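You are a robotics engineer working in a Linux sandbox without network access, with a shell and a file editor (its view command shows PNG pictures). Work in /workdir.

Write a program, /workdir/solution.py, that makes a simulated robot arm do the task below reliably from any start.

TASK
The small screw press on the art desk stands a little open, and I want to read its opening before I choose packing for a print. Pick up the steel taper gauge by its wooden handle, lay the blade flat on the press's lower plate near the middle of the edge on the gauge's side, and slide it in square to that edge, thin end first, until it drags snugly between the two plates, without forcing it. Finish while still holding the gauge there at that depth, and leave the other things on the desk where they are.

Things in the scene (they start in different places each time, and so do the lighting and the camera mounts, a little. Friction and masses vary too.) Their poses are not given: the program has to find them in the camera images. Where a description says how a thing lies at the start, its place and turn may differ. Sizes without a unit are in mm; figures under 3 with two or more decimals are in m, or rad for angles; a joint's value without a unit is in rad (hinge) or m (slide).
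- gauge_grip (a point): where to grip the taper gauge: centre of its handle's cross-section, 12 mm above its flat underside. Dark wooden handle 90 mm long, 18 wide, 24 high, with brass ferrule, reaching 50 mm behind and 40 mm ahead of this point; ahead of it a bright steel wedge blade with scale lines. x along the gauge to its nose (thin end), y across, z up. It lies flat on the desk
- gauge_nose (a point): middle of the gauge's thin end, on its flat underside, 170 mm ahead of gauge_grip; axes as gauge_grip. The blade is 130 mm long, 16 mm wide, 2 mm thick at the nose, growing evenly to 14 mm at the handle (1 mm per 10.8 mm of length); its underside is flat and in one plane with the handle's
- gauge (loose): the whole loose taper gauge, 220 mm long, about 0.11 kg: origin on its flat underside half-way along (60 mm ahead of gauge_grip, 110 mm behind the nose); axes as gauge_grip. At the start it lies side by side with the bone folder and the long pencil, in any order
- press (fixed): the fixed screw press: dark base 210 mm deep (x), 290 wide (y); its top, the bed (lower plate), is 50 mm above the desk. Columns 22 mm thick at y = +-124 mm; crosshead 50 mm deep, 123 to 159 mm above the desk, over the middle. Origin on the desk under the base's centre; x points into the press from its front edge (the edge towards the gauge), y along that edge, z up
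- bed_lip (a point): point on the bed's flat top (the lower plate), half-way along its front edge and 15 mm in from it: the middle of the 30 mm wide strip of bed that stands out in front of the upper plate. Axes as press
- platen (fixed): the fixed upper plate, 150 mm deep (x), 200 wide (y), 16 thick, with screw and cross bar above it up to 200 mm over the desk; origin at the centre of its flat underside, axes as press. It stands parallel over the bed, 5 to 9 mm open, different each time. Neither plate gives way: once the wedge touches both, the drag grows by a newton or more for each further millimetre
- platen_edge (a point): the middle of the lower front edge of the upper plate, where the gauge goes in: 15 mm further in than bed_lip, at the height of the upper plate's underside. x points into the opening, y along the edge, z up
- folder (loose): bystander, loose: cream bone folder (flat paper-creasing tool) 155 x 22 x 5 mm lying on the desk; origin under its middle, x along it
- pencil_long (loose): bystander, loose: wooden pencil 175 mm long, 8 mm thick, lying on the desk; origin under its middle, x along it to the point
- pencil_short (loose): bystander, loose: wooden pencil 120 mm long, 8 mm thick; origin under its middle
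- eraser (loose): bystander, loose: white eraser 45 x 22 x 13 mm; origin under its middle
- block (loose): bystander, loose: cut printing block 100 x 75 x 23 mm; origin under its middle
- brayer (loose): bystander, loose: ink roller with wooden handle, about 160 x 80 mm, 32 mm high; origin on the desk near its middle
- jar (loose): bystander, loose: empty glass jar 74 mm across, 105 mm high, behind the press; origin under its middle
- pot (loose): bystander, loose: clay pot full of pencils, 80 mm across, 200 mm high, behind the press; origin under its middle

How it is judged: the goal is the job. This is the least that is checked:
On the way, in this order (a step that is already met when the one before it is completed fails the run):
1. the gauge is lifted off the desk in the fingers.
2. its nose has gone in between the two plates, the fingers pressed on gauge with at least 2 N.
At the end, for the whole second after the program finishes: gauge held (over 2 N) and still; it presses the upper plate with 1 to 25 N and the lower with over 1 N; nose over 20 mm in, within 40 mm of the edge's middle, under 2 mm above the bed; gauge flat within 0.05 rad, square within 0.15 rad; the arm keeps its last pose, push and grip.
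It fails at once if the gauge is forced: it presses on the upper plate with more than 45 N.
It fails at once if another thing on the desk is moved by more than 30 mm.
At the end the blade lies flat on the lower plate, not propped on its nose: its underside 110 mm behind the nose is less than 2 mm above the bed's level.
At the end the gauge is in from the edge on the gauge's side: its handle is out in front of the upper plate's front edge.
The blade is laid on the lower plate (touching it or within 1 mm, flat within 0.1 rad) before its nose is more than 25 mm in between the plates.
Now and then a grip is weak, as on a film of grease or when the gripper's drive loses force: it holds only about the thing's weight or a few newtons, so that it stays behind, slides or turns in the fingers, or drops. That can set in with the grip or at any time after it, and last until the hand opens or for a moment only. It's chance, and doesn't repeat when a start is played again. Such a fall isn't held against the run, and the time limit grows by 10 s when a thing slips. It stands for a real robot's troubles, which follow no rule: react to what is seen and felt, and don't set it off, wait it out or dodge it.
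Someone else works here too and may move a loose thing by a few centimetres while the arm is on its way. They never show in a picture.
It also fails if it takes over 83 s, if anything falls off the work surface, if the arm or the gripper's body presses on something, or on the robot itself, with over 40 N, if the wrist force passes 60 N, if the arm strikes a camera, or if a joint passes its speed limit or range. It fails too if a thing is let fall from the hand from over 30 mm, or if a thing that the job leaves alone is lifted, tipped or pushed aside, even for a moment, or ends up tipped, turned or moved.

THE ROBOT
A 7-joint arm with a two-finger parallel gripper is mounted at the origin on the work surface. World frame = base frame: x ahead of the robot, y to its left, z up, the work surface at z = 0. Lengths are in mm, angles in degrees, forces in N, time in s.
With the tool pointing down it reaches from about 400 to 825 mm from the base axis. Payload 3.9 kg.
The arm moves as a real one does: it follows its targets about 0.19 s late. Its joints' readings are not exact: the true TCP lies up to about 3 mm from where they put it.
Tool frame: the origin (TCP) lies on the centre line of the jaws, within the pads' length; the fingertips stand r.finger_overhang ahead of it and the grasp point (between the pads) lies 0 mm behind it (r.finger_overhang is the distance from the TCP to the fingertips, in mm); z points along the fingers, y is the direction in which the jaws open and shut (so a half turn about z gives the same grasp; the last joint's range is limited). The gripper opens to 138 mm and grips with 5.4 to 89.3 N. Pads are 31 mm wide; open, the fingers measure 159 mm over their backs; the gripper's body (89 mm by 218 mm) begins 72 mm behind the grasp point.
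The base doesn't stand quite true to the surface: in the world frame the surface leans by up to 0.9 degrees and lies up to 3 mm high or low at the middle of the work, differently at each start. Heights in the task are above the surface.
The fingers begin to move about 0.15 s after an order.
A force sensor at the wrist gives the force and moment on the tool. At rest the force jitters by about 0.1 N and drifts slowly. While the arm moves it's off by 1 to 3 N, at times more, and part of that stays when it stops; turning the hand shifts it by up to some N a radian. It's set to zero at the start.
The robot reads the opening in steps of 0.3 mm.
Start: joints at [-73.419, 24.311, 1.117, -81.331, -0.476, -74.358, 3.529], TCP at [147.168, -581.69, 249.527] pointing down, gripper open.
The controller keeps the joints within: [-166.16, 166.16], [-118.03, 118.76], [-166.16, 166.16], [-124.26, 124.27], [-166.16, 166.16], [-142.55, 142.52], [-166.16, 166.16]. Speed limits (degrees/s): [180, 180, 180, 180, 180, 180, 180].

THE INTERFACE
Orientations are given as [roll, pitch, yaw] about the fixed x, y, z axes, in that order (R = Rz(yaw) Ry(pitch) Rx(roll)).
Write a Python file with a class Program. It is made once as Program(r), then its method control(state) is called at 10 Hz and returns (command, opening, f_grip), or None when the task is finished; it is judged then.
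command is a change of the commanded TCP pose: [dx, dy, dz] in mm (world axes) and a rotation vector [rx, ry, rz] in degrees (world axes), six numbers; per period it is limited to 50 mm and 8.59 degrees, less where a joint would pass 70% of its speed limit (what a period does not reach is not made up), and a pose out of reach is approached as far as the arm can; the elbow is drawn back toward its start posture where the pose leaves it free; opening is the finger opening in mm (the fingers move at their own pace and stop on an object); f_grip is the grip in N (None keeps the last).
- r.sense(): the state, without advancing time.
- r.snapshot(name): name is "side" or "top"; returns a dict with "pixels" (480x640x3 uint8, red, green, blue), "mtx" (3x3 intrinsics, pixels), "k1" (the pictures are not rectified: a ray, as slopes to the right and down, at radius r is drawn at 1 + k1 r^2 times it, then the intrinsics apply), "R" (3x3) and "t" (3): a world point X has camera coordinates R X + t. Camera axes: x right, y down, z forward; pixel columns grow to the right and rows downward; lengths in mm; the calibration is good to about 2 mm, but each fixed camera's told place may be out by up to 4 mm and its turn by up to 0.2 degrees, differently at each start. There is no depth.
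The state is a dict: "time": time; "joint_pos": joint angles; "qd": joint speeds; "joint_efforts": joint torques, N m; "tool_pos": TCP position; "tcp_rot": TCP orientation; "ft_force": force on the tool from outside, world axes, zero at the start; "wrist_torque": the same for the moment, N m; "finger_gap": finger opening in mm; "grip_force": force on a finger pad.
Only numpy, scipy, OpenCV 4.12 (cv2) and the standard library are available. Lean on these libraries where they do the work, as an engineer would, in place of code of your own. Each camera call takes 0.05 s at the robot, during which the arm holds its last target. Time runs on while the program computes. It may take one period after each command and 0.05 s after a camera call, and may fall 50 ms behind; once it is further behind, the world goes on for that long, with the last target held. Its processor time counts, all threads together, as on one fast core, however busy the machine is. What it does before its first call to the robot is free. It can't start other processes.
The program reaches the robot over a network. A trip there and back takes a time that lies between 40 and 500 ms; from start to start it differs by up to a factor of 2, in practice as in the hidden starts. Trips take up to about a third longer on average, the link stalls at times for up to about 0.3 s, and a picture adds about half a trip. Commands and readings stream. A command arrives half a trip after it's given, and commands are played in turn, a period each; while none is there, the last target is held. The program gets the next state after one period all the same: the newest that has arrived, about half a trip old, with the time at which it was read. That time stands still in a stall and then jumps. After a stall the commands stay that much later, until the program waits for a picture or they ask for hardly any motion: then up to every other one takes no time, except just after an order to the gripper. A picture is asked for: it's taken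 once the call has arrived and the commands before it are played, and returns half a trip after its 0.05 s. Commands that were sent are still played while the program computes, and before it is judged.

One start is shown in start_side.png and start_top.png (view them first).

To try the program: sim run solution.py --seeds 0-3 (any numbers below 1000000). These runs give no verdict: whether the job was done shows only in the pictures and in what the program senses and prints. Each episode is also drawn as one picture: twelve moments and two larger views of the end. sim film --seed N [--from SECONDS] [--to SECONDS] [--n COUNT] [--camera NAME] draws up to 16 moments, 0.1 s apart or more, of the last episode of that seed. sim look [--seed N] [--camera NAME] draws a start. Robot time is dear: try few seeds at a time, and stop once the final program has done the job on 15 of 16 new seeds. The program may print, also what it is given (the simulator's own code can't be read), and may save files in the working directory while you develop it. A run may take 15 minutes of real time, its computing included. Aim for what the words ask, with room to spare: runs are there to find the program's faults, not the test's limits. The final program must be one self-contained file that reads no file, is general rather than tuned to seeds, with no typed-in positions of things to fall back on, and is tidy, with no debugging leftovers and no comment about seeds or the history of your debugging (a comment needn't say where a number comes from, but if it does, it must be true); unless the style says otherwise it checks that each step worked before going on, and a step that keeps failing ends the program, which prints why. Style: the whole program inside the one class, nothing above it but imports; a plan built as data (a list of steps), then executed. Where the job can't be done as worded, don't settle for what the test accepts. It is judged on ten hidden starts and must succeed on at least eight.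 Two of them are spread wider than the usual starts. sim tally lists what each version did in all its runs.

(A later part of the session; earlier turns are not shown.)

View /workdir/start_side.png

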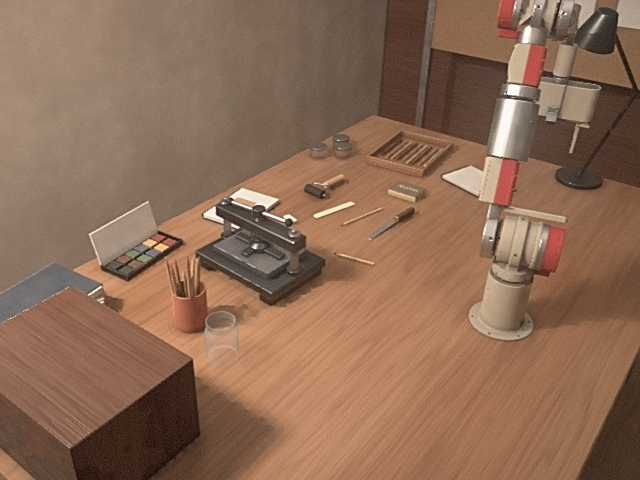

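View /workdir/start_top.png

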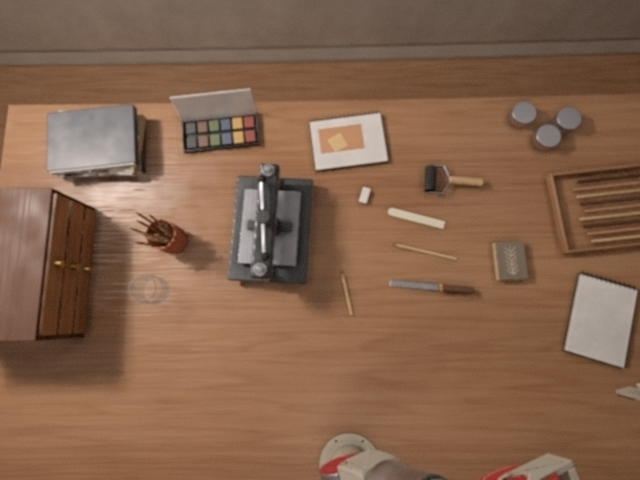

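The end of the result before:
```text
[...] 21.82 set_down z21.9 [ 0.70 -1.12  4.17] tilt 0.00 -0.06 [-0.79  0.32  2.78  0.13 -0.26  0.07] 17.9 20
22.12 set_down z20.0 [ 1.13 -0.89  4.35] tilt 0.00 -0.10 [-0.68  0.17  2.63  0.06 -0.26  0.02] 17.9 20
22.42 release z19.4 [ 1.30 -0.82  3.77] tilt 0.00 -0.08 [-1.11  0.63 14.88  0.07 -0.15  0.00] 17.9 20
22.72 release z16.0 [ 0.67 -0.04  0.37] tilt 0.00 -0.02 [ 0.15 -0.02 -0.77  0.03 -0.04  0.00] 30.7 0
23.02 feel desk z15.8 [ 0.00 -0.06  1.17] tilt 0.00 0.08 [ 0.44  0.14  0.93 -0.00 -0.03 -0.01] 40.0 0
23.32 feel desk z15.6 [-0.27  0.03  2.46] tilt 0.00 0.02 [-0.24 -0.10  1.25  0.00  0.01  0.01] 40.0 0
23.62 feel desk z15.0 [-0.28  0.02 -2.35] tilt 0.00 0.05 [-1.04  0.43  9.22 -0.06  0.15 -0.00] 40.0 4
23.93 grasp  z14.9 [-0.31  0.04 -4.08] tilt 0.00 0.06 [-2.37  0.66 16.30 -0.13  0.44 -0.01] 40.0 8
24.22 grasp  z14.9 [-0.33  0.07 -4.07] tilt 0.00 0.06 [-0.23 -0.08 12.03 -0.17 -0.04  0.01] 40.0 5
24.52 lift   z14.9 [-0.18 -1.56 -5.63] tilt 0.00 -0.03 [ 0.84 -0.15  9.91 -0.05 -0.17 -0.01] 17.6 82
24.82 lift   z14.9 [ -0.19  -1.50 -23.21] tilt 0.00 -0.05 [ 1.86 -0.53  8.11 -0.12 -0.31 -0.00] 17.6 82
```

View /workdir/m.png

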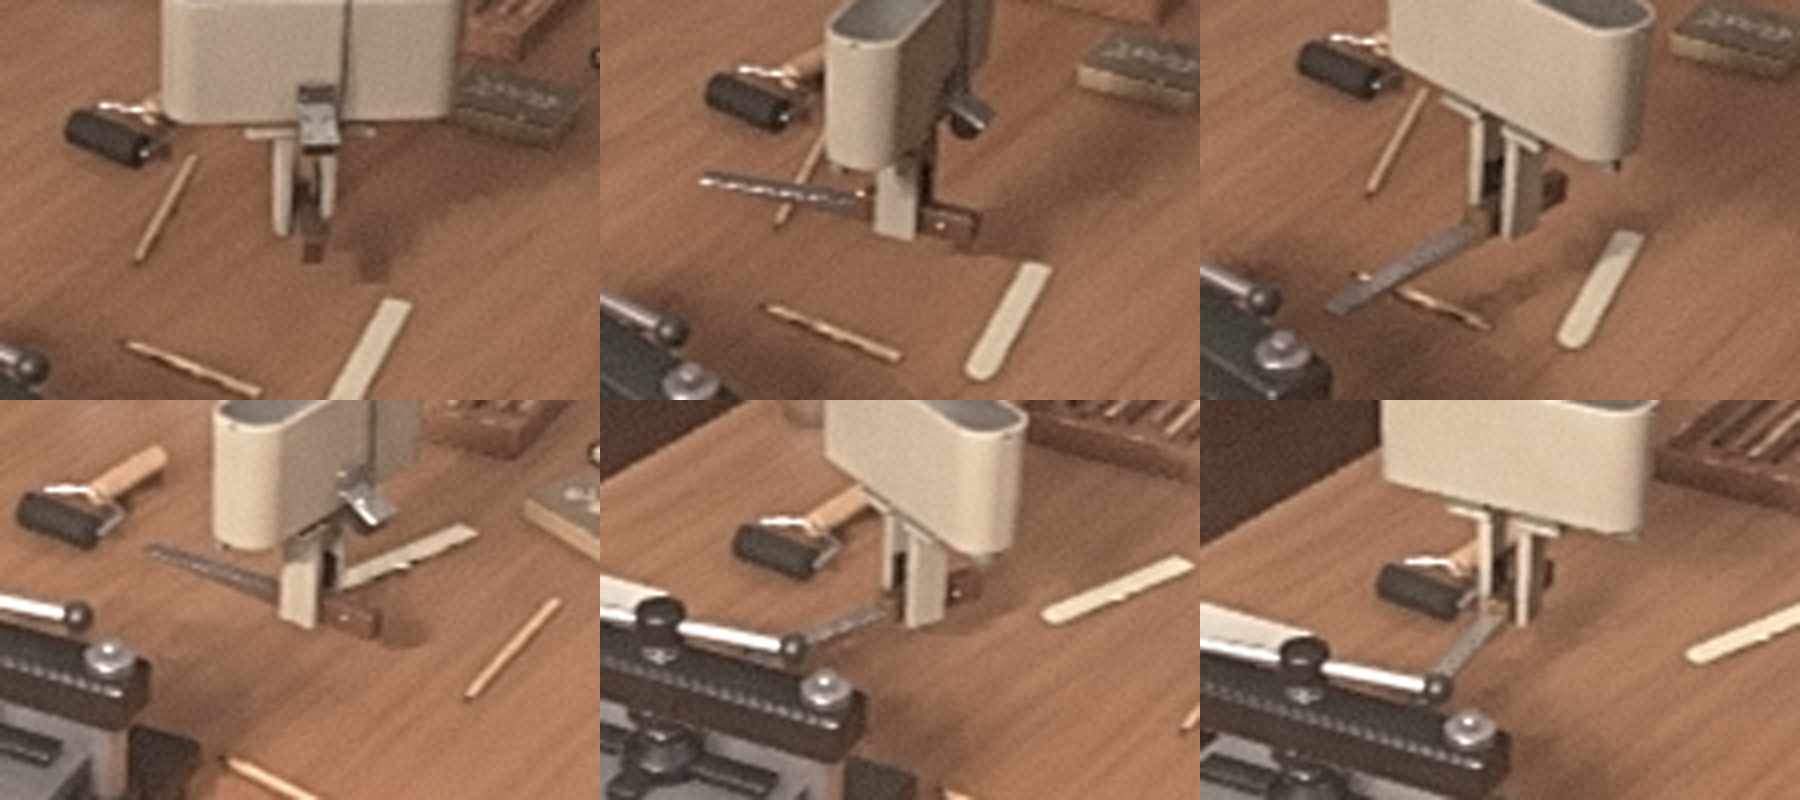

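```bash
cd /workdir; python3 - <<'E'
from ed import *
block('    def blade_evidence','    def measure_nose_reach','''    def blade_evidence(self, name, view, pitches):
        """For each pitch in the fingers, how clearly a new strip shows at the blade's far half."""
        xs = np.linspace(self.NOSE - 70, self.NOSE - 5, 12)
        ahead, above = xs - self.NOSE + self.nose_reach, self.blade_top(xs) - self.grip_height
        cos, sin = np.cos(np.radians(pitches))[:, None], np.sin(np.radians(pitches))[:, None]
        tcp = self.state["tool_pos"]
        points = (tcp + (ahead * cos + above * sin)[..., None] * self.direction(self.heading())
                  + (above * cos - ahead * sin)[..., None] * self.UP)
        line = self.project(view, points)
        normal = (line[:, -1] - line[:, 0])[:, None, None, ::-1] * [1, -1]
        normal /= np.linalg.norm(normal, axis=-1, keepdims=True)
        pixels = line[:, :, None] + normal * np.arange(-9, 10)[:, None]
        grey, light = (self.read(view[c] - self.bare_desk[name][c], pixels.reshape(len(line), -1, 2))
                       .reshape(pixels.shape[:3]) for c in ("grey", "light"))
        cuts = np.stack([grey, light, -light])
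        ridge = (cuts[..., 6:-6] - np.maximum(cuts[..., :-12], cuts[..., 12:])).max(axis=0)
        fingers = self.project(view, tcp + np.outer(np.arange(0, 100, 10), self.UP))
        in_sight = np.linalg.norm(line[:, :, None] - fingers, axis=-1).min(axis=-1) > 14
        return (np.clip(ridge / 0.4, 0, 1) * in_sight[..., None]).mean(axis=1).max(axis=1)

    def check_level(self, views):
        """Checks that the blade is not seen hanging down from the fingers."""
        height = self.state["tool_pos"][2] - self.desk_z - self.grip_height
        pitches = np.arange(-4, np.degrees(np.arcsin(height / self.nose_reach)) + 3, 2)
        evidence = sum(self.blade_evidence(name, view, pitches) for name, view in views.items())
        self.require(evidence.max() < evidence[pitches <= 4].max() + 0.25,
                     "the gauge has turned in the fingers")

''')
E
sed -i 's/P=np.arange(-24,41,4.)/P=np.arange(-24,29,4.)/' tl.py; python3 tl.py; python3 - <<'E'
import pickle,glob,numpy as np
for f in sorted(glob.glob('/workdir/log/[0-9]*.pkl')):
    log,_=pickle.load(open(f,'rb'))
    X=np.array([l['x'] for l in log if l['x'] and l['tag'] in('lay','wedge')]); X=X[(X[:,0]>-10)&(X[:,0]<X[-1,0]-4)]
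    k=np.ones(5)/5;Y=np.array([np.convolve(c,k,'valid') for c in X.T]).T
    d=Y[:,0].clip(0)
    out=[]
    for name,lev in(('edge',0*d+.03),('nose',-d/1000)):
        out.append(np.std(Y[:,3]-lev*Y[:,2]))
    print(f[-11:],'resid edge %.3f nose %.3f'%tuple(out),'meanM late %.2f'%Y[-20:,3].mean(),'Fz late %.1f'%Y[-20:,2].mean(),'mu %.2f'%np.polyfit(Y[:,2],Y[:,1],1)[0])
E
```

```text
                           [-0.24 -0.20 -0.16 -0.12 -0.08 -0.04  0.00  0.04  0.08  0.12  0.16  0.20  0.24  0.28]
460_296 lift    85 sum  [0.49 0.71 0.91 1.13 1.38 1.52 1.50 1.45 1.38 1.04 1.10 1.04 1.04 1.00]
460_296 sight   82 sum  [0.59 0.63 0.67 0.78 1.10 1.35 1.36 1.31 1.10 0.77 0.66 0.58 0.51 0.47]
463_268 lift    85 sum  [0.95 1.00 1.05 1.09 1.50 1.64 1.58 1.56 1.50 1.12 1.04 1.02 1.02 1.00]
463_268 sight   92 sum  [1.03 1.02 1.07 1.27 1.54 1.64 1.60 1.58 1.50 1.36 1.24 1.07 1.06 1.07]
471_237 lift   261 sum  [0.67 0.80 0.91 0.95 1.34 1.85 1.87 1.84 1.60 1.49 1.12 0.82 0.77 0.70]
471_237 sight   83 sum  [0.94 0.94 0.98 1.05 1.34 1.69 1.71 1.67 1.64 1.42 1.23 1.06 0.96 0.96]
497_180 lift   125 sum  [1.00 1.00 1.13 1.40 1.58 1.71 1.72 1.64 1.51 1.42 1.36 1.30 1.26 1.22]
497_180 sight   76 sum  [1.00 1.01 1.03 1.09 1.18 1.64 1.68 1.69 1.66 1.31 1.17 1.13 1.10 1.09]
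511_271 lift   309 sum  [0.50 0.49 0.49 0.49 0.50 0.52 0.53 0.49 0.44 0.37 0.36 0.39 0.46 0.44]
511_271 lift    10 sum  [0.77 0.86 0.90 0.85 0.87 0.94 1.44 1.49 1.43 1.27 0.91 0.72 0.64 0.56]
511_271 sight   77 sum  [0.82 0.83 0.91 0.93 0.94 1.31 1.64 1.60 1.56 1.34 1.08 0.95 0.82 0.75]
515_131 lift    87 sum  [1.00 0.99 1.03 1.02 1.12 1.20 1.23 1.31 1.52 1.50 1.54 1.48 1.40 1.16]
515_131 sight   97 sum  [1.01 1.02 1.01 1.25 1.58 1.81 1.82 1.72 1.70 1.61 1.44 1.10 1.11 1.10]
560_196 lift     8 sum  [0.19 0.41 0.77 0.99 1.21 1.47 1.52 1.47 1.39 1.05 1.03 0.78 0.49 0.27]
560_196 sight   86 sum  [0.93 1.03 1.04 1.17 1.52 1.87 1.92 1.96 1.91 1.61 1.09 1.05 1.09 1.08]
562_200 lift   237 sum  [0.08 0.05 0.05 0.18 0.55 1.45 1.80 1.72 1.63 1.36 1.03 0.80 0.73 0.69]
562_200 sight  102 sum  [0.86 0.96 1.00 1.08 1.28 1.65 1.66 1.58 1.52 1.39 1.32 1.20 1.19 1.16]
578_171 lift    85 sum  [1.03 1.03 1.05 1.05 1.10 1.31 1.63 1.60 1.53 1.48 1.36 1.16 1.08 1.07]
578_171 sight   79 sum  [1.01 1.02 1.02 1.04 1.05 1.19 1.66 1.63 1.56 1.46 1.33 1.19 1.10 1.09]
583_278 lift   250 sum  [0.79 0.87 0.89 0.91 1.04 1.24 1.23 1.20 1.05 0.84 0.86 0.72 0.48 0.26]
583_278 sight   78 sum  [1.00 0.99 1.04 1.26 1.69 1.79 1.83 1.83 1.34 1.17 1.08 1.07 1.04 1.02]
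592_150 lift   355 sum  [0.80 0.80 0.82 0.84 1.11 1.23 1.24 1.26 1.00 0.80 0.72 0.60 0.44 0.50]
592_150 lift    67 sum  [0.67 0.92 1.09 1.09 1.10 1.25 1.27 1.24 1.22 1.19 1.20 1.18 1.15 1.08]
592_150 sight   98 sum  [0.96 1.05 1.05 1.11 1.34 1.43 1.46 1.41 1.34 1.27 1.18 1.11 1.09 1.08]
460_296.pkl resid edge 0.026 nose 0.025 meanM late 0.04 Fz late 1.4 mu 0.17
463_268.pkl resid edge 0.026 nose 0.058 meanM late 0.05 Fz late 1.8 mu 0.22
471_237.pkl resid edge 0.024 nose 0.037 meanM late 0.01 Fz late 1.7 mu 0.28
497_180.pkl resid edge 0.028 nose 0.032 meanM late 0.11 Fz late 1.0 mu 0.21
511_271.pkl resid edge 0.032 nose 0.036 meanM late -0.05 Fz late 1.3 mu 0.28
515_131.pkl resid edge 0.029 nose 0.045 meanM late -0.05 Fz late 0.9 mu 0.16
560_196.pkl resid edge 0.053 nose 0.035 meanM late 0.01 Fz late 1.4 mu 0.21
562_200.pkl resid edge 0.029 nose 0.055 meanM late 0.12 Fz late 1.1 mu 0.16
578_171.pkl resid edge 0.036 nose 0.071 meanM late -0.01 Fz late 1.1 mu 0.17
583_278.pkl resid edge 0.021 nose 0.040 meanM late 0.06 Fz late 1.5 mu 0.24
592_150.pkl resid edge 0.064 nose 0.071 meanM late -0.08 Fz late 1.2 mu 0.13
```

```bash
cd /workdir; python3 - <<'E'
import pickle,cv2,numpy as np
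from solution import Program
ims=[]
for n in('515_131','583_278','471_237'):
  log,pics=pickle.load(open(f'log/{n}.pkl','rb'));p=Program(None)
  tag,c,a=[x for x in pics if x[0]=='lift'][0]
  for k in a:setattr(p,k,a[k])
  v=c['side'];t=a['state']['tool_pos'];u=p.project(v,t).astype(int)
  im=cv2.resize(v['pixels'][u[1]-50:u[1]+50,u[0]-75:u[0]+75,::-1],None,fx=4,fy=4,interpolation=cv2.INTER_CUBIC)
  for x in(88,120,153):
    q=(p.project(v,t+x*p.direction(p.heading())+[0,0,p.blade_top(x+12)-11])-u+[75.5,50.5])*4
    cv2.circle(im,tuple(q.astype(int)),2,(0,255,0),-1)
  ims.append(im)
cv2.imwrite('m.png',np.hstack(ims))
E
```

View /workdir/m.png

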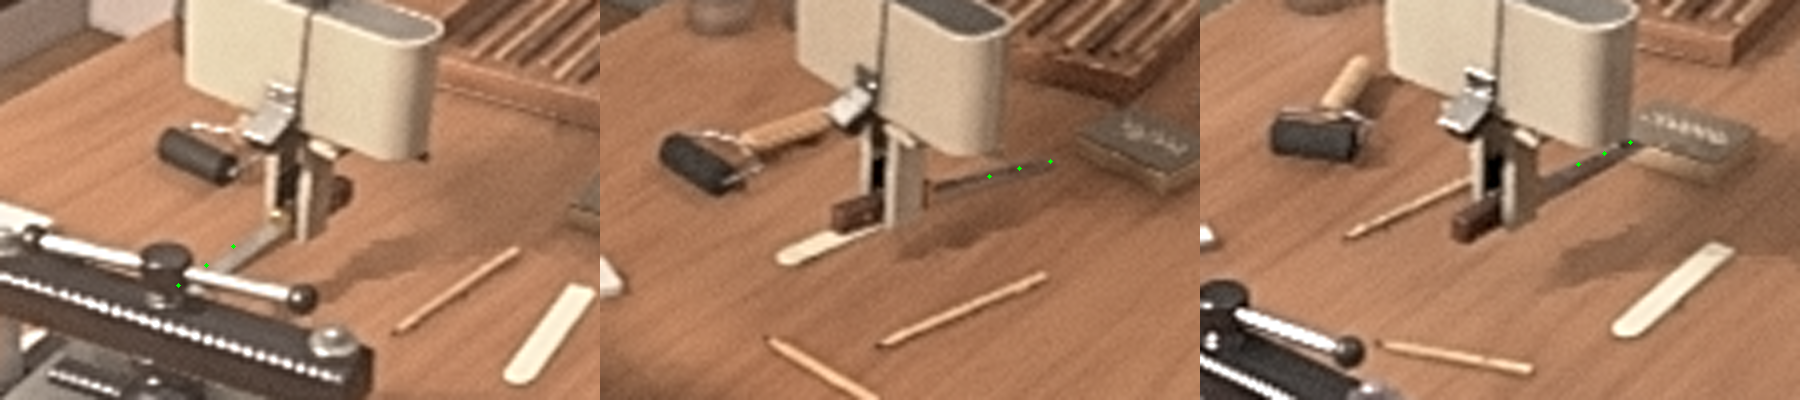

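```bash
cd /workdir; python3 - <<'E'
from ed import *
block('    def check_level','    def measure_nose_reach','''    def check_level(self, views):
        """Checks that the blade is not seen hanging down from the fingers.

        A half-hidden blade can look as if it did, so after one alarm it is left to touch.
        """
        height = self.state["tool_pos"][2] - self.desk_z - self.grip_height
        pitches = np.arange(-4, np.degrees(np.arcsin(height / self.nose_reach)) + 3, 2)
        evidence = sum(self.blade_evidence(name, view, pitches) for name, view in views.items())
        if not self.droop_seen:
            self.droop_seen = evidence.max() > evidence[pitches <= 6].max() + 0.25
            self.require(not self.droop_seen, "the gauge has turned in the fingers")

''')
rep("        self.seen_twice = False\n","        self.seen_twice = self.droop_seen = False\n")
block('    def estimate_pitch','    # ------------------------------------------------------------------ motion','''    def estimate_pitch(self, early):
        """How far the nose points down, given how much too early it met the bed.

        What the desk's lean can explain counts only as far as the gauge has been turned on
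        that lean. The rest, and any change since the first touch, is a turn in the fingers.
        """
        nose = self.state["tool_pos"] + self.nose_reach * self.inward
        travel = (nose - self.place(self.gauge, [(self.NOSE, 0, 0)])[0, 0])[:2]
        bound = np.radians(0.9) * np.linalg.norm(travel) + 1.5
        if self.first_probe is None:
            self.require(abs(early) < bound + 3, "the gauge has slipped in the fingers")
            self.first_probe = early
        by_lean = np.clip(self.first_probe, -bound, bound)
        lean = by_lean * travel / (travel @ travel + 130.0 ** 2)
        turn = (self.inward - self.direction(self.gauge[2]))[:2]
        return np.degrees(lean @ turn + (early - by_lean) / self.nose_reach)

''')
rep("SLIDE_SPEED, SNUG_DRAG = 5.0, 4.0","SLIDE_SPEED, SNUG_DRAG = 4.5, 3.7")
E
cat > inj.txt <<'E'

_B2=Program
class Program(_B2):
    weak=False; used=False; n=0
    def control(self,s):
        if self.weak and MODE!='drop':
            z=self.z0; s=dict(s,grip_force=80.,ft_force=z[:3]+.25*(s['ft_force']-z[:3]),wrist_torque=z[3:]+.25*(s['wrist_torque']-z[3:]))
        c=super().control(s)
        if c is None: return c
        self.n=self.n+1 if self.tag=={'drop':'carry','wedge':'wedge','bed':'sight'}[MODE] else (self.n+1 if self.weak else 0)
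        if not self.used and self.n=={'drop':12,'wedge':3,'bed':1}[MODE]:
            self.weak=self.used=True; self.z0=self.zero.copy() if MODE=='wedge' else self.wrench(3); print('inject',MODE,s['time'])
        if self.weak and (c[1]>20 or MODE=='drop' and self.n>16): self.weak=False
        if self.weak: c=(c[0],24. if MODE=='drop' else c[1],5.4)
        return c
E
i=12; for m in drop wedge bed; do (cat solution.py wrap.txt; echo "MODE='$m'"; cat inj.txt) > inj_$m.py; sim run inj_$m.py --seeds $i; i=$((i+1)); done
```

```text
seed 12: stopped at 20.99 s: the force at the wrist passed 60 N (20.99 s, 0.31 s of it while the program computed)
  peaks (forces smoothed over 0.04 s; joint_speed as a share of its limit): {'wrist_N': 60.1, 'joint_speed': 0.32}
  printed:
    inject drop 17.2
    17.6 s, carry: the grip is only 5.4 N
seed 12 drawn, picture: /workdir/pics/film_32_12.png
1 run
seed 13: ran (71.35 s, 0.37 s of it while the program computed)
  peaks (forces smoothed over 0.04 s; joint_speed as a share of its limit): {'wrist_N': 21.84, 'joint_speed': 0.32}; upsets: ['gauge was moved 32 mm at 2.2 s']
  printed:
    7.5 s, confirm: the gauge is not seen where it was
    25.7 s, carry: the grip is only 15.4 N
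    inject wedge 51.55
    67.0 s, wedge: the handle slides in the fingers
    Giving up on step 'wedge': there is no time to try again
    575_219 gauge [ 477. -106.    6.] press yaw 83 desk 0.1 gh 10.9
    survey@0.0 hover@0.7 confirm@6.8 trk(0.31,13.4) trk(0.80,10.2) stand_aside@7.5 survey@9.9 hover@10.7 confirm@15.2 trk(0.32,21.2) trk(0.79,0.0) straddle@16.0 feel desk@18.3 grasp@20.8 lift@21.5 top(0.26@-2,lvl 0.26) side(0.17@0,lvl 0.17) carry@23.8 set_down@25.7 release@31.4 feel desk@32.1 grasp@33.0 lift@33.7 top(0.89@0,lvl 0.89) side(0.92@0,lvl 0.92) carry@36.0 sight@38.9 top(1.00@-4,lvl 1.00) side(0.80@2,lvl 0.80) reach 165.0 feel bed@39.8 early 0.7 pitch 0.16 lay@44.6 wedge@51.4 regrip@67.0 withdraw@69.8
    end depth,drag,Fz,M,lat 52.07 0.26 1.33 0.12 -0.14 max drag 9.8 Fz range -0.8 7.2 first contact at depth -7 tilt cmd 0.06 meas 0.07
seed 13 drawn, picture: /workdir/pics/film_33_13.png
1 run
seed 14: stopped at 37.04 s: the force at the wrist passed 60 N (37.04 s, 0.17 s of it while the program computed)
  peaks (forces smoothed over 0.04 s; joint_speed as a share of its limit): {'wrist_N': 60.2, 'joint_speed': 0.39}
  printed:
    inject bed 17.6
    27.6 s, feel bed: the nose did not find the bed
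seed 14 drawn, picture: /workdir/pics/film_34_14.png
1 run
```

```bash
cd /workdir; sim film --seed 12 --from 17 --to 21 --n 12; sim film --seed 14 --from 27 --to 37 --n 12; python3 show.py 575_219 4 55 70 | cut -c1-110
```

```text
picture: /workdir/pics/part_0_12.png
picture: /workdir/pics/part_1_14.png
55.35 wedge  z61.4 [-0.45 -2.49  0.06] tilt 0.06 0.06 [35.70  0.14  0.07  0.02 -0.03] 17.9 80
55.75 wedge  z61.4 [-0.09 -2.47  0.14] tilt 0.06 0.06 [37.55  0.10  0.20  0.01  0.01] 17.9 80
56.15 wedge  z61.3 [-0.41 -2.53  0.02] tilt 0.06 0.07 [39.22  0.12  0.17  0.02  0.10] 17.9 80
56.55 wedge  z61.4 [-0.06 -2.52  0.18] tilt 0.06 0.06 [41.07 -0.03  0.17  0.03  0.01] 17.9 80
56.95 wedge  z61.4 [-0.17 -2.60  0.20] tilt 0.06 0.06 [42.77  0.16  0.39  0.02  0.00] 17.9 80
57.35 wedge  z61.2 [-0.15 -2.02  0.05] tilt 0.06 0.03 [45.14  0.06  0.41  0.04 -0.05] 17.9 80
57.75 wedge  z61.2 [-0.19 -2.14  0.07] tilt 0.06 0.05 [46.81  0.12  0.40  0.04 -0.06] 17.9 80
58.15 wedge  z61.2 [-0.16 -2.54  0.10] tilt 0.06 0.07 [48.20  0.14  0.45  0.04  0.05] 17.9 80
58.55 wedge  z61.0 [-0.47 -4.24  0.01] tilt 0.06 0.08 [48.24  0.22  0.55  0.05  0.27] 17.9 80
58.95 wedge  z61.3 [ 0.34 -4.47  0.31] tilt 0.06 0.23 [49.75  0.64  0.52  0.07  0.03] 17.9 80
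59.35 wedge  z61.5 [ 0.22 -4.77  0.48] tilt 0.06 0.29 [50.93  0.78  0.75  0.11 -0.09] 17.9 80
59.75 wedge  z61.4 [-0.30 -5.79  0.46] tilt 0.06 0.29 [51.29  1.45  1.05  0.15  0.00] 17.9 80
60.15 wedge  z61.5 [-0.32 -6.31  0.55] tilt 0.06 0.32 [51.87  1.81  1.15  0.18  0.06] 17.9 80
60.55 wedge  z61.6 [-0.40 -6.78  0.61] tilt 0.06 0.34 [52.37  2.12  1.24  0.21  0.09] 17.9 80
60.95 wedge  z61.7 [-0.48 -7.15  0.69] tilt 0.06 0.36 [52.87  2.38  1.39  0.23  0.09] 17.9 80
61.35 wedge  z61.8 [-0.34 -7.22  0.81] tilt 0.06 0.36 [53.61  2.34  1.59  0.24  0.12] 17.9 80
61.75 wedge  z61.9 [-0.32 -7.35  0.90] tilt 0.06 0.37 [54.23  2.50  1.59  0.25  0.13] 17.9 80
62.15 wedge  z61.9 [-0.23 -7.20  0.89] tilt 0.06 0.36 [55.10  2.37  1.71  0.25  0.05] 17.9 80
62.55 wedge  z61.9 [-0.23 -7.31  0.92] tilt 0.06 0.37 [55.74  2.43  1.69  0.25  0.11] 17.9 80
62.95 wedge  z61.8 [-0.28 -7.51  0.84] tilt 0.06 0.37 [56.27  2.59  1.67  0.24  0.14] 17.9 80
63.35 wedge  z62.0 [-0.18 -7.27  0.97] tilt 0.06 0.36 [57.29  2.35  1.57  0.24  0.09] 17.9 80
63.75 wedge  z62.1 [-0.14 -7.36  1.09] tilt 0.06 0.36 [57.98  2.42  1.63  0.24  0.08] 17.9 80
64.15 wedge  z62.3 [-0.03 -7.39  1.21] tilt 0.06 0.35 [58.77  2.37  1.74  0.25  0.09] 17.9 80
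64.55 wedge  z62.2 [-0.03 -7.36  1.19] tilt 0.06 0.35 [59.64  2.23  1.81  0.26  0.07] 17.9 80
64.95 wedge  z62.0 [-0.09 -7.43  0.98] tilt 0.06 0.35 [60.44  2.29  1.74  0.25  0.12] 17.9 80
65.35 wedge  z62.1 [-0.09 -7.58  1.02] tilt 0.06 0.36 [61.12  2.35  1.82  0.26  0.09] 17.9 80
65.75 wedge  z62.1 [-0.14 -7.82  1.02] tilt 0.06 0.36 [61.64  2.35  1.88  0.27  0.12] 17.9 80
66.15 wedge  z62.1 [-0.03 -7.59  1.04] tilt 0.06 0.35 [62.73  2.37  1.74  0.26  0.03] 17.9 80
66.55 wedge  z62.1 [-0.03 -7.60  1.04] tilt 0.06 0.35 [63.56  2.27  1.79  0.26  0.06] 17.9 80
66.95 regrip z62.2 [ 0.03 -7.46  1.07] tilt 0.06 0.36 [64.32  2.31  1.78  0.26  0.11] 17.9 80
67.35 regrip z61.4 [ 0.61 -1.00  0.28] tilt 0.06 -0.19 [69.73 -0.49  1.22  0.77  0.68] 23.7 0
67.75 regrip z60.3 [ 2.57 24.80 -0.83] tilt 0.06 -0.44 [81.03 -0.25  1.81  0.07 -0.08] 32.0 0
68.15 regrip z60.7 [ 3.99  8.21 -0.40] tilt 0.06 -0.01 [60.88 -0.12  2.02  0.20 -0.21] 32.0 0
68.55 regrip z60.6 [ 0.21 -0.44 -0.53] tilt 0.06 0.10 [51.83  0.40  1.26  0.17 -0.16] 32.0 0
68.95 regrip z61.2 [0.04 1.03 0.06] tilt 0.06 0.08 [53.28 -0.30  1.24  0.26  0.19] 32.0 0
69.35 regrip z61.2 [0.08 0.10 0.09] tilt 0.06 0.08 [52.35  0.16  1.02  0.12 -0.30] 32.0 0
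69.75 regrip z61.2 [ 0.35 -0.33  0.10] tilt 0.06 0.07 [51.96  0.20  1.49  0.14 -0.03] 17.6 80
```

View /workdir/pics/part_0_12.png

View /workdir/pics/part_1_14.png

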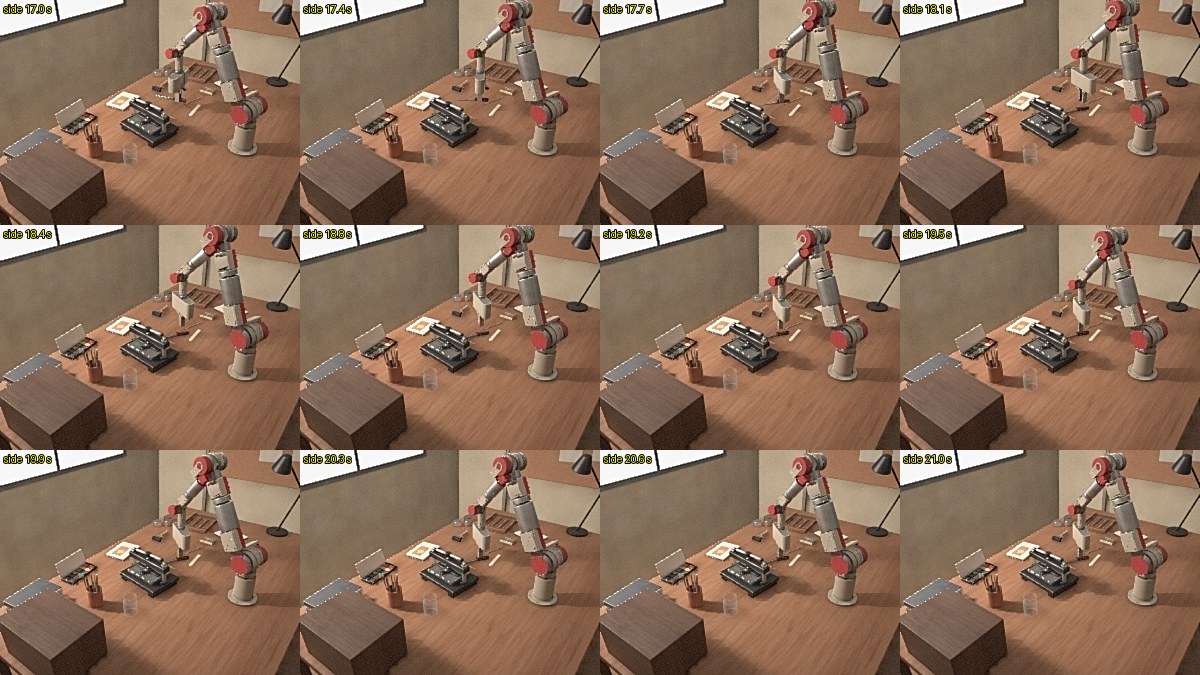

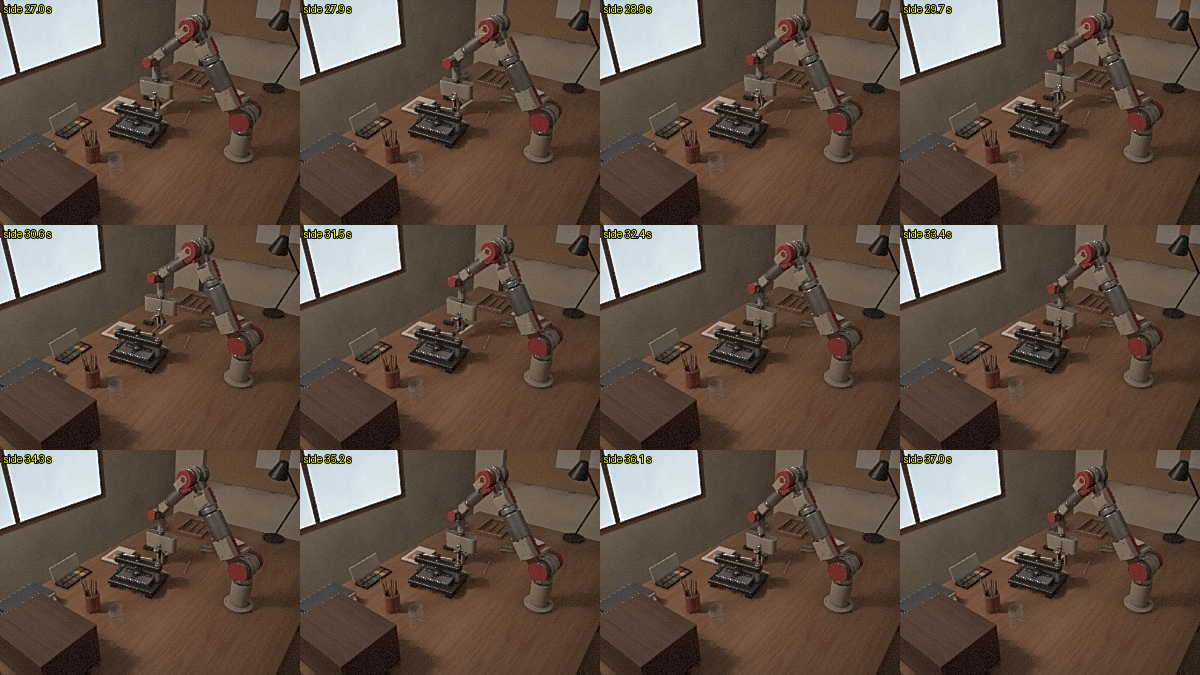

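```bash
cd /workdir; python3 - <<'E'
from ed import *
block("    def execute","    def require",'''    def execute(self, plan):
        names = [step.name for step in plan]
        failures = Counter()
        index = 0
        while index < len(plan):
            step = plan[index]
            fault = yield from self.attempt([step.action])
            if fault is None:
                index += 1
                continue
            print(f"{self.state['time']:.1f} s, {step.name}: {fault}")
            failures[step.name] += 1
            if failures[step.name] < self.TRIES:
                resume = step.resume
                if not isinstance(fault, self.Lost):
                    fault = yield from self.attempt(step.recovery)
                if isinstance(fault, self.Lost):
                    fault = yield from self.attempt([self.release, self.stand_aside])
                    resume = names[0]
            if fault is not None:
                print(f"Giving up on step '{step.name}': {fault}")
                return
            index = names.index(resume)
        opening = self.NOSE_THICKNESS + self.TAPER * self.depth()
        print(f"The gauge is snug, {self.depth():.0f} mm in: roughly {opening:.1f} mm open.")

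    def attempt(self, actions):
        """Runs the actions in turn; returns the fault that stopped them, or None."""
        try:
            for action in actions:
                yield from action()
        except self.Fault as fault:
            return fault
        return None

''')
rep('''            self.Step("wedge", self.wedge, [self.regrip, self.withdraw], "sight"),
''','''            self.Step("seat", self.check_seat, [self.withdraw], "sight"),
            self.Step("wedge", self.wedge, [self.regrip], "seat"),
''')
rep('''self.hold, [self.regrip], "wedge")''','''self.hold, [self.regrip], "wedge")''')
rep('''    def wedge(self):''','''    def check_seat(self):
        """A hand that has sunk while feeling for the bed has levered the nose up."""
        yield from ()
        sunk = self.flat_pose[2] - self.target[2]
        self.require(sunk < 1.2 or not self.time_to_lay_again(), "the blade does not lie flat")

    def wedge(self):''')
rep('''        self.require(self.state["time"] < self.TIME_LIMIT - 18, "there is no time to try again")
''','''        self.require(self.time_to_lay_again(), "there is no time to try again")
''')
rep('''    def release(self):
        self.opening = 40.0
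''','''    def time_to_lay_again(self):
        return self.state["time"] < self.TIME_LIMIT - 22

    def release(self):
        self.opening = min(self.choose_opening(), 42.0)
''')
block("    def set_down","    def withdraw",'''    def set_down(self):
        """Lays the gauge on the nearest free patch of desk, letting it swivel flat."""
        self.gauge = self.nearest_free_pose()
        spot = self.gauge[:2] + self.GRIP_AHEAD * self.direction(self.gauge[2])[:2]
        yaw = self.target[3] + self.gauge[2] - self.heading()
        level = self.desk_z + self.grip_height
        yield from self.move(np.r_[spot, self.target[2], yaw, 0], speed=100)
        yield from self.move(self.at_height(level + 36), speed=70)
        yield from self.settle()
        self.check_gauge_present()
        self.grip_force, self.zero = 12.0, self.wrench(3)

        def landed(load):
            self.check_gauge_present()
            return load[2] > 4

        if (yield from self.creep(level + 8, 14, landed)) is None:
            yield from self.creep(level - 10, 4.5, landed)

''')
rep('''            goal = self.target - np.r_[(self.depth(self.target[:3]) - wedged_at) * self.inward, 0, 0]
            yield from self.move(goal, speed=40)
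''','''            goal = self.target - np.r_[(self.depth(self.target[:3]) - wedged_at) * self.inward, 0, 0]
            yield from self.move(goal - np.r_[14 * self.inward, 0, 0], speed=50)
            yield from self.move(goal, speed=10)
''')
rep('''"""Takes a fresh grip on the handle while the plates hold the blade."""''','''"""Takes a fresh grip on the handle while the plates hold the blade.

        The hand comes up to its place from behind, so that no joint reverses in the next push.
        """''')
E
python3 - <<'E'
s=open('/workdir/inj.txt').read()
s=s.replace("if self.weak and MODE!='drop':","if self.weak and MODE!='drop' and self.tag=='set_down': s=dict(s,grip_force=80.)\n        elif self.weak and MODE!='drop':")
open('/workdir/inj.txt','w').write(s)
E
cat > inj.sh <<'E'
(cat solution.py wrap.txt; echo "MODE='$1'"; cat inj.txt) > inj_$1.py; sim run inj_$1.py --seeds $2
E
sh inj.sh drop 12 & sh inj.sh wedge 7 & sh inj.sh bed 14; wait
```

```text
seed 7: ran (54.73 s, 0.49 s of it while the program computed)
  peaks (forces smoothed over 0.04 s; joint_speed as a share of its limit): {'wrist_N': 14.66, 'joint_speed': 0.31}
  printed:
    inject wedge 32.55
    46.4 s, wedge: the handle slides in the fingers
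    The gauge is snug, 41 mm in: roughly 5.8 mm open.
    460_296 gauge [ 548. -329.   86.] press yaw 82 desk -3.0 gh 11.0
    survey@0.0 hover@0.9 confirm@7.2 trk(0.75,0.0) trk(0.94,0.0) straddle@8.2 feel desk@10.5 grasp@13.8 lift@14.5 top(0.90@-4,lvl 0.90) side(0.59@-2,lvl 0.59) carry@17.1 sight@20.0 top(0.65@-4,lvl 0.65) side(0.72@0,lvl 0.72) reach 157.0 feel bed@21.1 early 4.0 pitch -0.01 lay@25.6 seat@32.4 wedge@32.4 regrip@46.4 seat@50.9 wedge@50.9 hold@52.5 verify@53.0
    end depth,drag,Fz,M,lat 41.05 7.25 1.12 -0.43 0.27 max drag 10.0 Fz range -1.0 6.2 first contact at depth -6 tilt cmd 0.02 meas 0.40
seed 7 drawn, picture: /workdir/pics/film_35_7.png
1 run
seed 14: ran (72.56 s, 0.14 s of it while the program computed)
  peaks (forces smoothed over 0.04 s; joint_speed as a share of its limit): {'wrist_N': 10.85, 'joint_speed': 0.39}
  printed:
    inject bed 17.2583
    27.3 s, feel bed: the nose did not find the bed
    The gauge is snug, 70 mm in: roughly 8.4 mm open.
    547_175 gauge [ 585. -119.   90.] press yaw 100 desk 1.3 gh 10.9
    survey@0.0 hover@0.7 confirm@6.2 trk(0.84,0.0) trk(0.87,0.0) straddle@6.9 feel desk@9.2 grasp@11.3 lift@12.0 top(0.98@20,lvl 0.98) side(0.75@-4,lvl 0.75) carry@14.3 sight@17.3 top(0.99@14,lvl 0.98) side(0.51@0,lvl 0.51) reach 157.5 feel bed@18.0 withdraw@27.3 set_down@29.9 release@36.5 feel desk@37.2 grasp@38.3 lift@39.0 top(1.00@-4,lvl 1.00) side(0.27@-4,lvl 0.27) carry@41.5 sight@43.9 top(0.99@8,lvl 0.99) side(0.51@0,lvl 0.51) reach 158.0 feel bed@44.7 early -0.7 pitch -0.01 lay@50.9 seat@57.6 wedge@57.6 hold@70.4 verify@71.0
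    end depth,drag,Fz,M,lat 69.87 3.95 -0.58 -0.13 -0.38 max drag 4.1 Fz range -1.5 3.7 first contact at depth -7 tilt cmd 0.02 meas 0.15
seed 14 drawn, picture: /workdir/pics/film_37_14.png
1 run
seed 12: ran (91.85 s, 1.11 s of it while the program computed)
  peaks (forces smoothed over 0.04 s; joint_speed as a share of its limit): {'wrist_N': 22.04, 'joint_speed': 0.32}
  printed:
    inject drop 17.15
    17.6 s, carry: the grip is only 5.4 N
    38.1 s, grasp: the fingers do not close on the handle
    55.4 s, grasp: the fingers do not close on the handle
    72.7 s, grasp: the fingers do not close on the handle
    507_173 gauge [ 463. -146.   52.] press yaw 80 desk 2.5 gh 10.9
    survey@0.0 hover@1.0 confirm@7.1 trk(0.47,21.9) trk(0.93,0.0) straddle@8.2 feel desk@10.5 grasp@12.6 lift@13.3 top(0.65@20,lvl 0.43) side(0.92@2,lvl 0.92) carry@16.1 set_down@17.6 survey@24.6 hover@25.7 confirm@30.6 trk(0.65,0.0) trk(0.97,0.0) straddle@31.7 feel desk@34.0 grasp@36.1 survey@41.7 hover@42.8 confirm@47.8 trk(0.64,0.0) trk(0.97,0.0) straddle@48.9 feel desk@51.2 grasp@53.4 survey@59.0 hover@60.1 confirm@65.0 trk(0.61,1.4) trk(0.98,0.0) straddle@66.2 feel desk@68.5 grasp@70.7 survey@76.3 hover@77.4
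    90.2 s, grasp: the fingers do not close on the handle
    Giving up on step 'grasp': the fingers do not close on the handle
    507_173 gauge [ 463. -146.   52.] press yaw 80 desk 2.3 gh 10.9
    survey@0.0 hover@1.0 confirm@7.1 trk(0.47,21.9) trk(0.93,0.0) straddle@8.2 feel desk@10.5 grasp@12.6 lift@13.3 top(0.65@20,lvl 0.43) side(0.92@2,lvl 0.92) carry@16.1 set_down@17.6 survey@24.6 hover@25.7 confirm@30.6 trk(0.65,0.0) trk(0.97,0.0) straddle@31.7 feel desk@34.0 grasp@36.1 survey@41.7 hover@42.8 confirm@47.8 trk(0.64,0.0) trk(0.97,0.0) straddle@48.9 feel desk@51.2 grasp@53.4 survey@59.0 hover@60.1 confirm@65.0 trk(0.61,1.4) trk(0.98,0.0) straddle@66.2 feel desk@68.5 grasp@70.7 survey@76.3 hover@77.4 confirm@82.6 trk(0.54,0.0) trk(0.97,0.0) straddle@83.7 feel desk@86.0 grasp@88.2
seed 12 drawn, picture: /workdir/pics/film_36_12.png
1 run
```

```bash
cd /workdir; python3 show.py 507_173 3 36 38.5 | cut -c1-130; python3 show.py 460_296 2 49 54 | cut -c1-110; python3 - <<'E'
import pickle,cv2,numpy as np
from solution import Program
log,pics=pickle.load(open('log/507_173.pkl','rb'));p=Program(None);ims=[]
for i in(0,3):
  tag,c,a=pics[i];g=pics[i+1][2]['gauge'];print(tag,g)
  for n in c:
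    v=c[n];u=p.project(v,p.place(g,[(60,0,0)]))[0,0].astype(int)
    ims.append(cv2.resize(v['pixels'][u[1]-55:u[1]+55,u[0]-55:u[0]+55,::-1],None,fx=4,fy=4,interpolation=cv2.INTER_CUBIC))
cv2.imwrite('m.png',np.hstack(ims))
E
```

View /workdir/m.png

```text
36.11 grasp  z13.6 [-0.02  0.01 -4.09] tilt 0.00 0.04 [-0.71  0.83 12.71  0.11 -0.08 -0.00] 46.1 6
36.41 grasp  z13.6 [-0.05  0.01 -4.12] tilt 0.00 0.05 [-0.59  1.07 13.14  0.08 -0.13 -0.01] 46.1 6
36.71 grasp  z13.8 [-1.37 -0.73 -3.96] tilt 0.00 0.17 [ 2.13 -1.42  5.34 -0.20 -0.08  0.00] 23.7 79
37.01 grasp  z13.7 [-1.63 -0.43 -4.02] tilt 0.00 0.16 [ 1.50 -0.90  7.35 -0.24 -0.30 -0.00] 23.7 79
37.31 grasp  z13.7 [-1.67 -0.44 -4.02] tilt 0.00 0.16 [ 2.25 -1.13  6.04 -0.29 -0.41 -0.00] 23.7 79
37.61 grasp  z13.7 [-1.88 -0.33 -4.02] tilt 0.00 0.16 [ 1.70 -1.14  5.96 -0.24 -0.33  0.00] 23.7 79
37.91 grasp  z13.7 [-1.97 -0.27 -4.01] tilt 0.00 0.16 [ 2.04 -1.04  5.21 -0.25 -0.34  0.01] 23.7 79
38.21 grasp  z13.7 [-2.46 -0.01 -3.99] tilt 0.00 0.18 [ 1.60 -1.07  5.03 -0.23 -0.34  0.01] 23.7 79
49.15 regrip z63.0 [-0.59 -5.63  1.25] tilt 0.02 -0.03 [35.31  0.20  0.51  0.14  0.25] 32.0 0
49.35 regrip z62.3 [-0.15 -2.90  0.56] tilt 0.02 -0.03 [38.22  0.10  0.89  0.11 -0.51] 32.0 0
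49.55 regrip z61.9 [-0.05 -0.93  0.16] tilt 0.02 -0.02 [40.18  0.10  0.64  0.13  0.26] 32.0 0
49.75 regrip z61.8 [ 0.12 -0.25  0.08] tilt 0.02 0.01 [40.88 -0.10  0.89  0.17 -0.25] 32.0 0
49.95 regrip z61.8 [ 0.17 -0.14  0.08] tilt 0.02 0.02 [40.99  0.03  0.93  0.16 -0.24] 32.0 0
50.15 regrip z61.9 [ 0.18 -0.10  0.10] tilt 0.02 0.03 [41.03  0.04  1.12  0.12 -0.03] 32.0 0
50.35 regrip z61.9 [ 0.21 -0.10  0.13] tilt 0.02 0.02 [41.04 -0.04  1.04  0.13 -0.10] 32.0 0
50.55 regrip z61.9 [ 0.19 -0.11  0.10] tilt 0.02 0.03 [41.03 -0.07  1.08  0.14 -0.10] 32.0 0
50.75 regrip z61.9 [ 0.29 -0.18  0.10] tilt 0.02 0.03 [40.97  0.01  0.57  0.13  0.18] 17.6 80
50.95 wedge  z61.9 [ 0.18 -1.06  0.11] tilt 0.02 0.03 [40.95  0.35  0.61  0.09  0.17] 17.6 80
51.15 wedge  z61.9 [ 0.06 -1.92  0.13] tilt 0.02 0.03 [40.94  0.28  0.65  0.08  0.13] 17.6 80
51.35 wedge  z61.9 [-0.04 -2.74  0.17] tilt 0.02 0.04 [40.98  0.62  0.48  0.08 -0.09] 17.6 80
51.55 wedge  z61.8 [-0.12 -3.50  0.13] tilt 0.02 0.06 [40.98  1.01  1.42  0.09  0.80] 17.6 80
51.75 wedge  z61.9 [-0.12 -4.32  0.14] tilt 0.02 0.06 [40.94  0.71  1.86  0.11  0.65] 17.6 80
51.95 wedge  z61.9 [-0.23 -4.91  0.17] tilt 0.02 0.15 [40.97  3.39  1.85  0.10 -0.10] 17.6 80
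52.15 wedge  z62.0 [-0.24 -4.87  0.27] tilt 0.02 0.35 [41.00  4.40  1.11 -0.12 -0.03] 17.6 80
52.35 wedge  z62.0 [-0.52 -4.81  0.32] tilt 0.02 0.33 [41.03  4.89  0.43 -0.38  0.12] 17.6 80
52.55 hold   z62.0 [-0.42 -4.82  0.30] tilt 0.02 0.40 [41.03  7.09  1.32 -0.45  0.44] 17.6 80
52.75 hold   z62.0 [-0.42 -4.78  0.31] tilt 0.02 0.40 [41.07  7.31  1.11 -0.44  0.38] 17.6 80
52.95 hold   z62.1 [-0.42 -4.80  0.32] tilt 0.02 0.41 [41.05  7.20  1.08 -0.43  0.35] 17.6 80
53.15 verify z62.0 [-0.41 -4.80  0.31] tilt 0.02 0.40 [41.05  7.29  1.16 -0.43  0.27] 17.6 80
survey [ 507.9995567  -157.44864701  356.8       ]
survey [ 487.97447418 -163.41096465   53.6       ]
```

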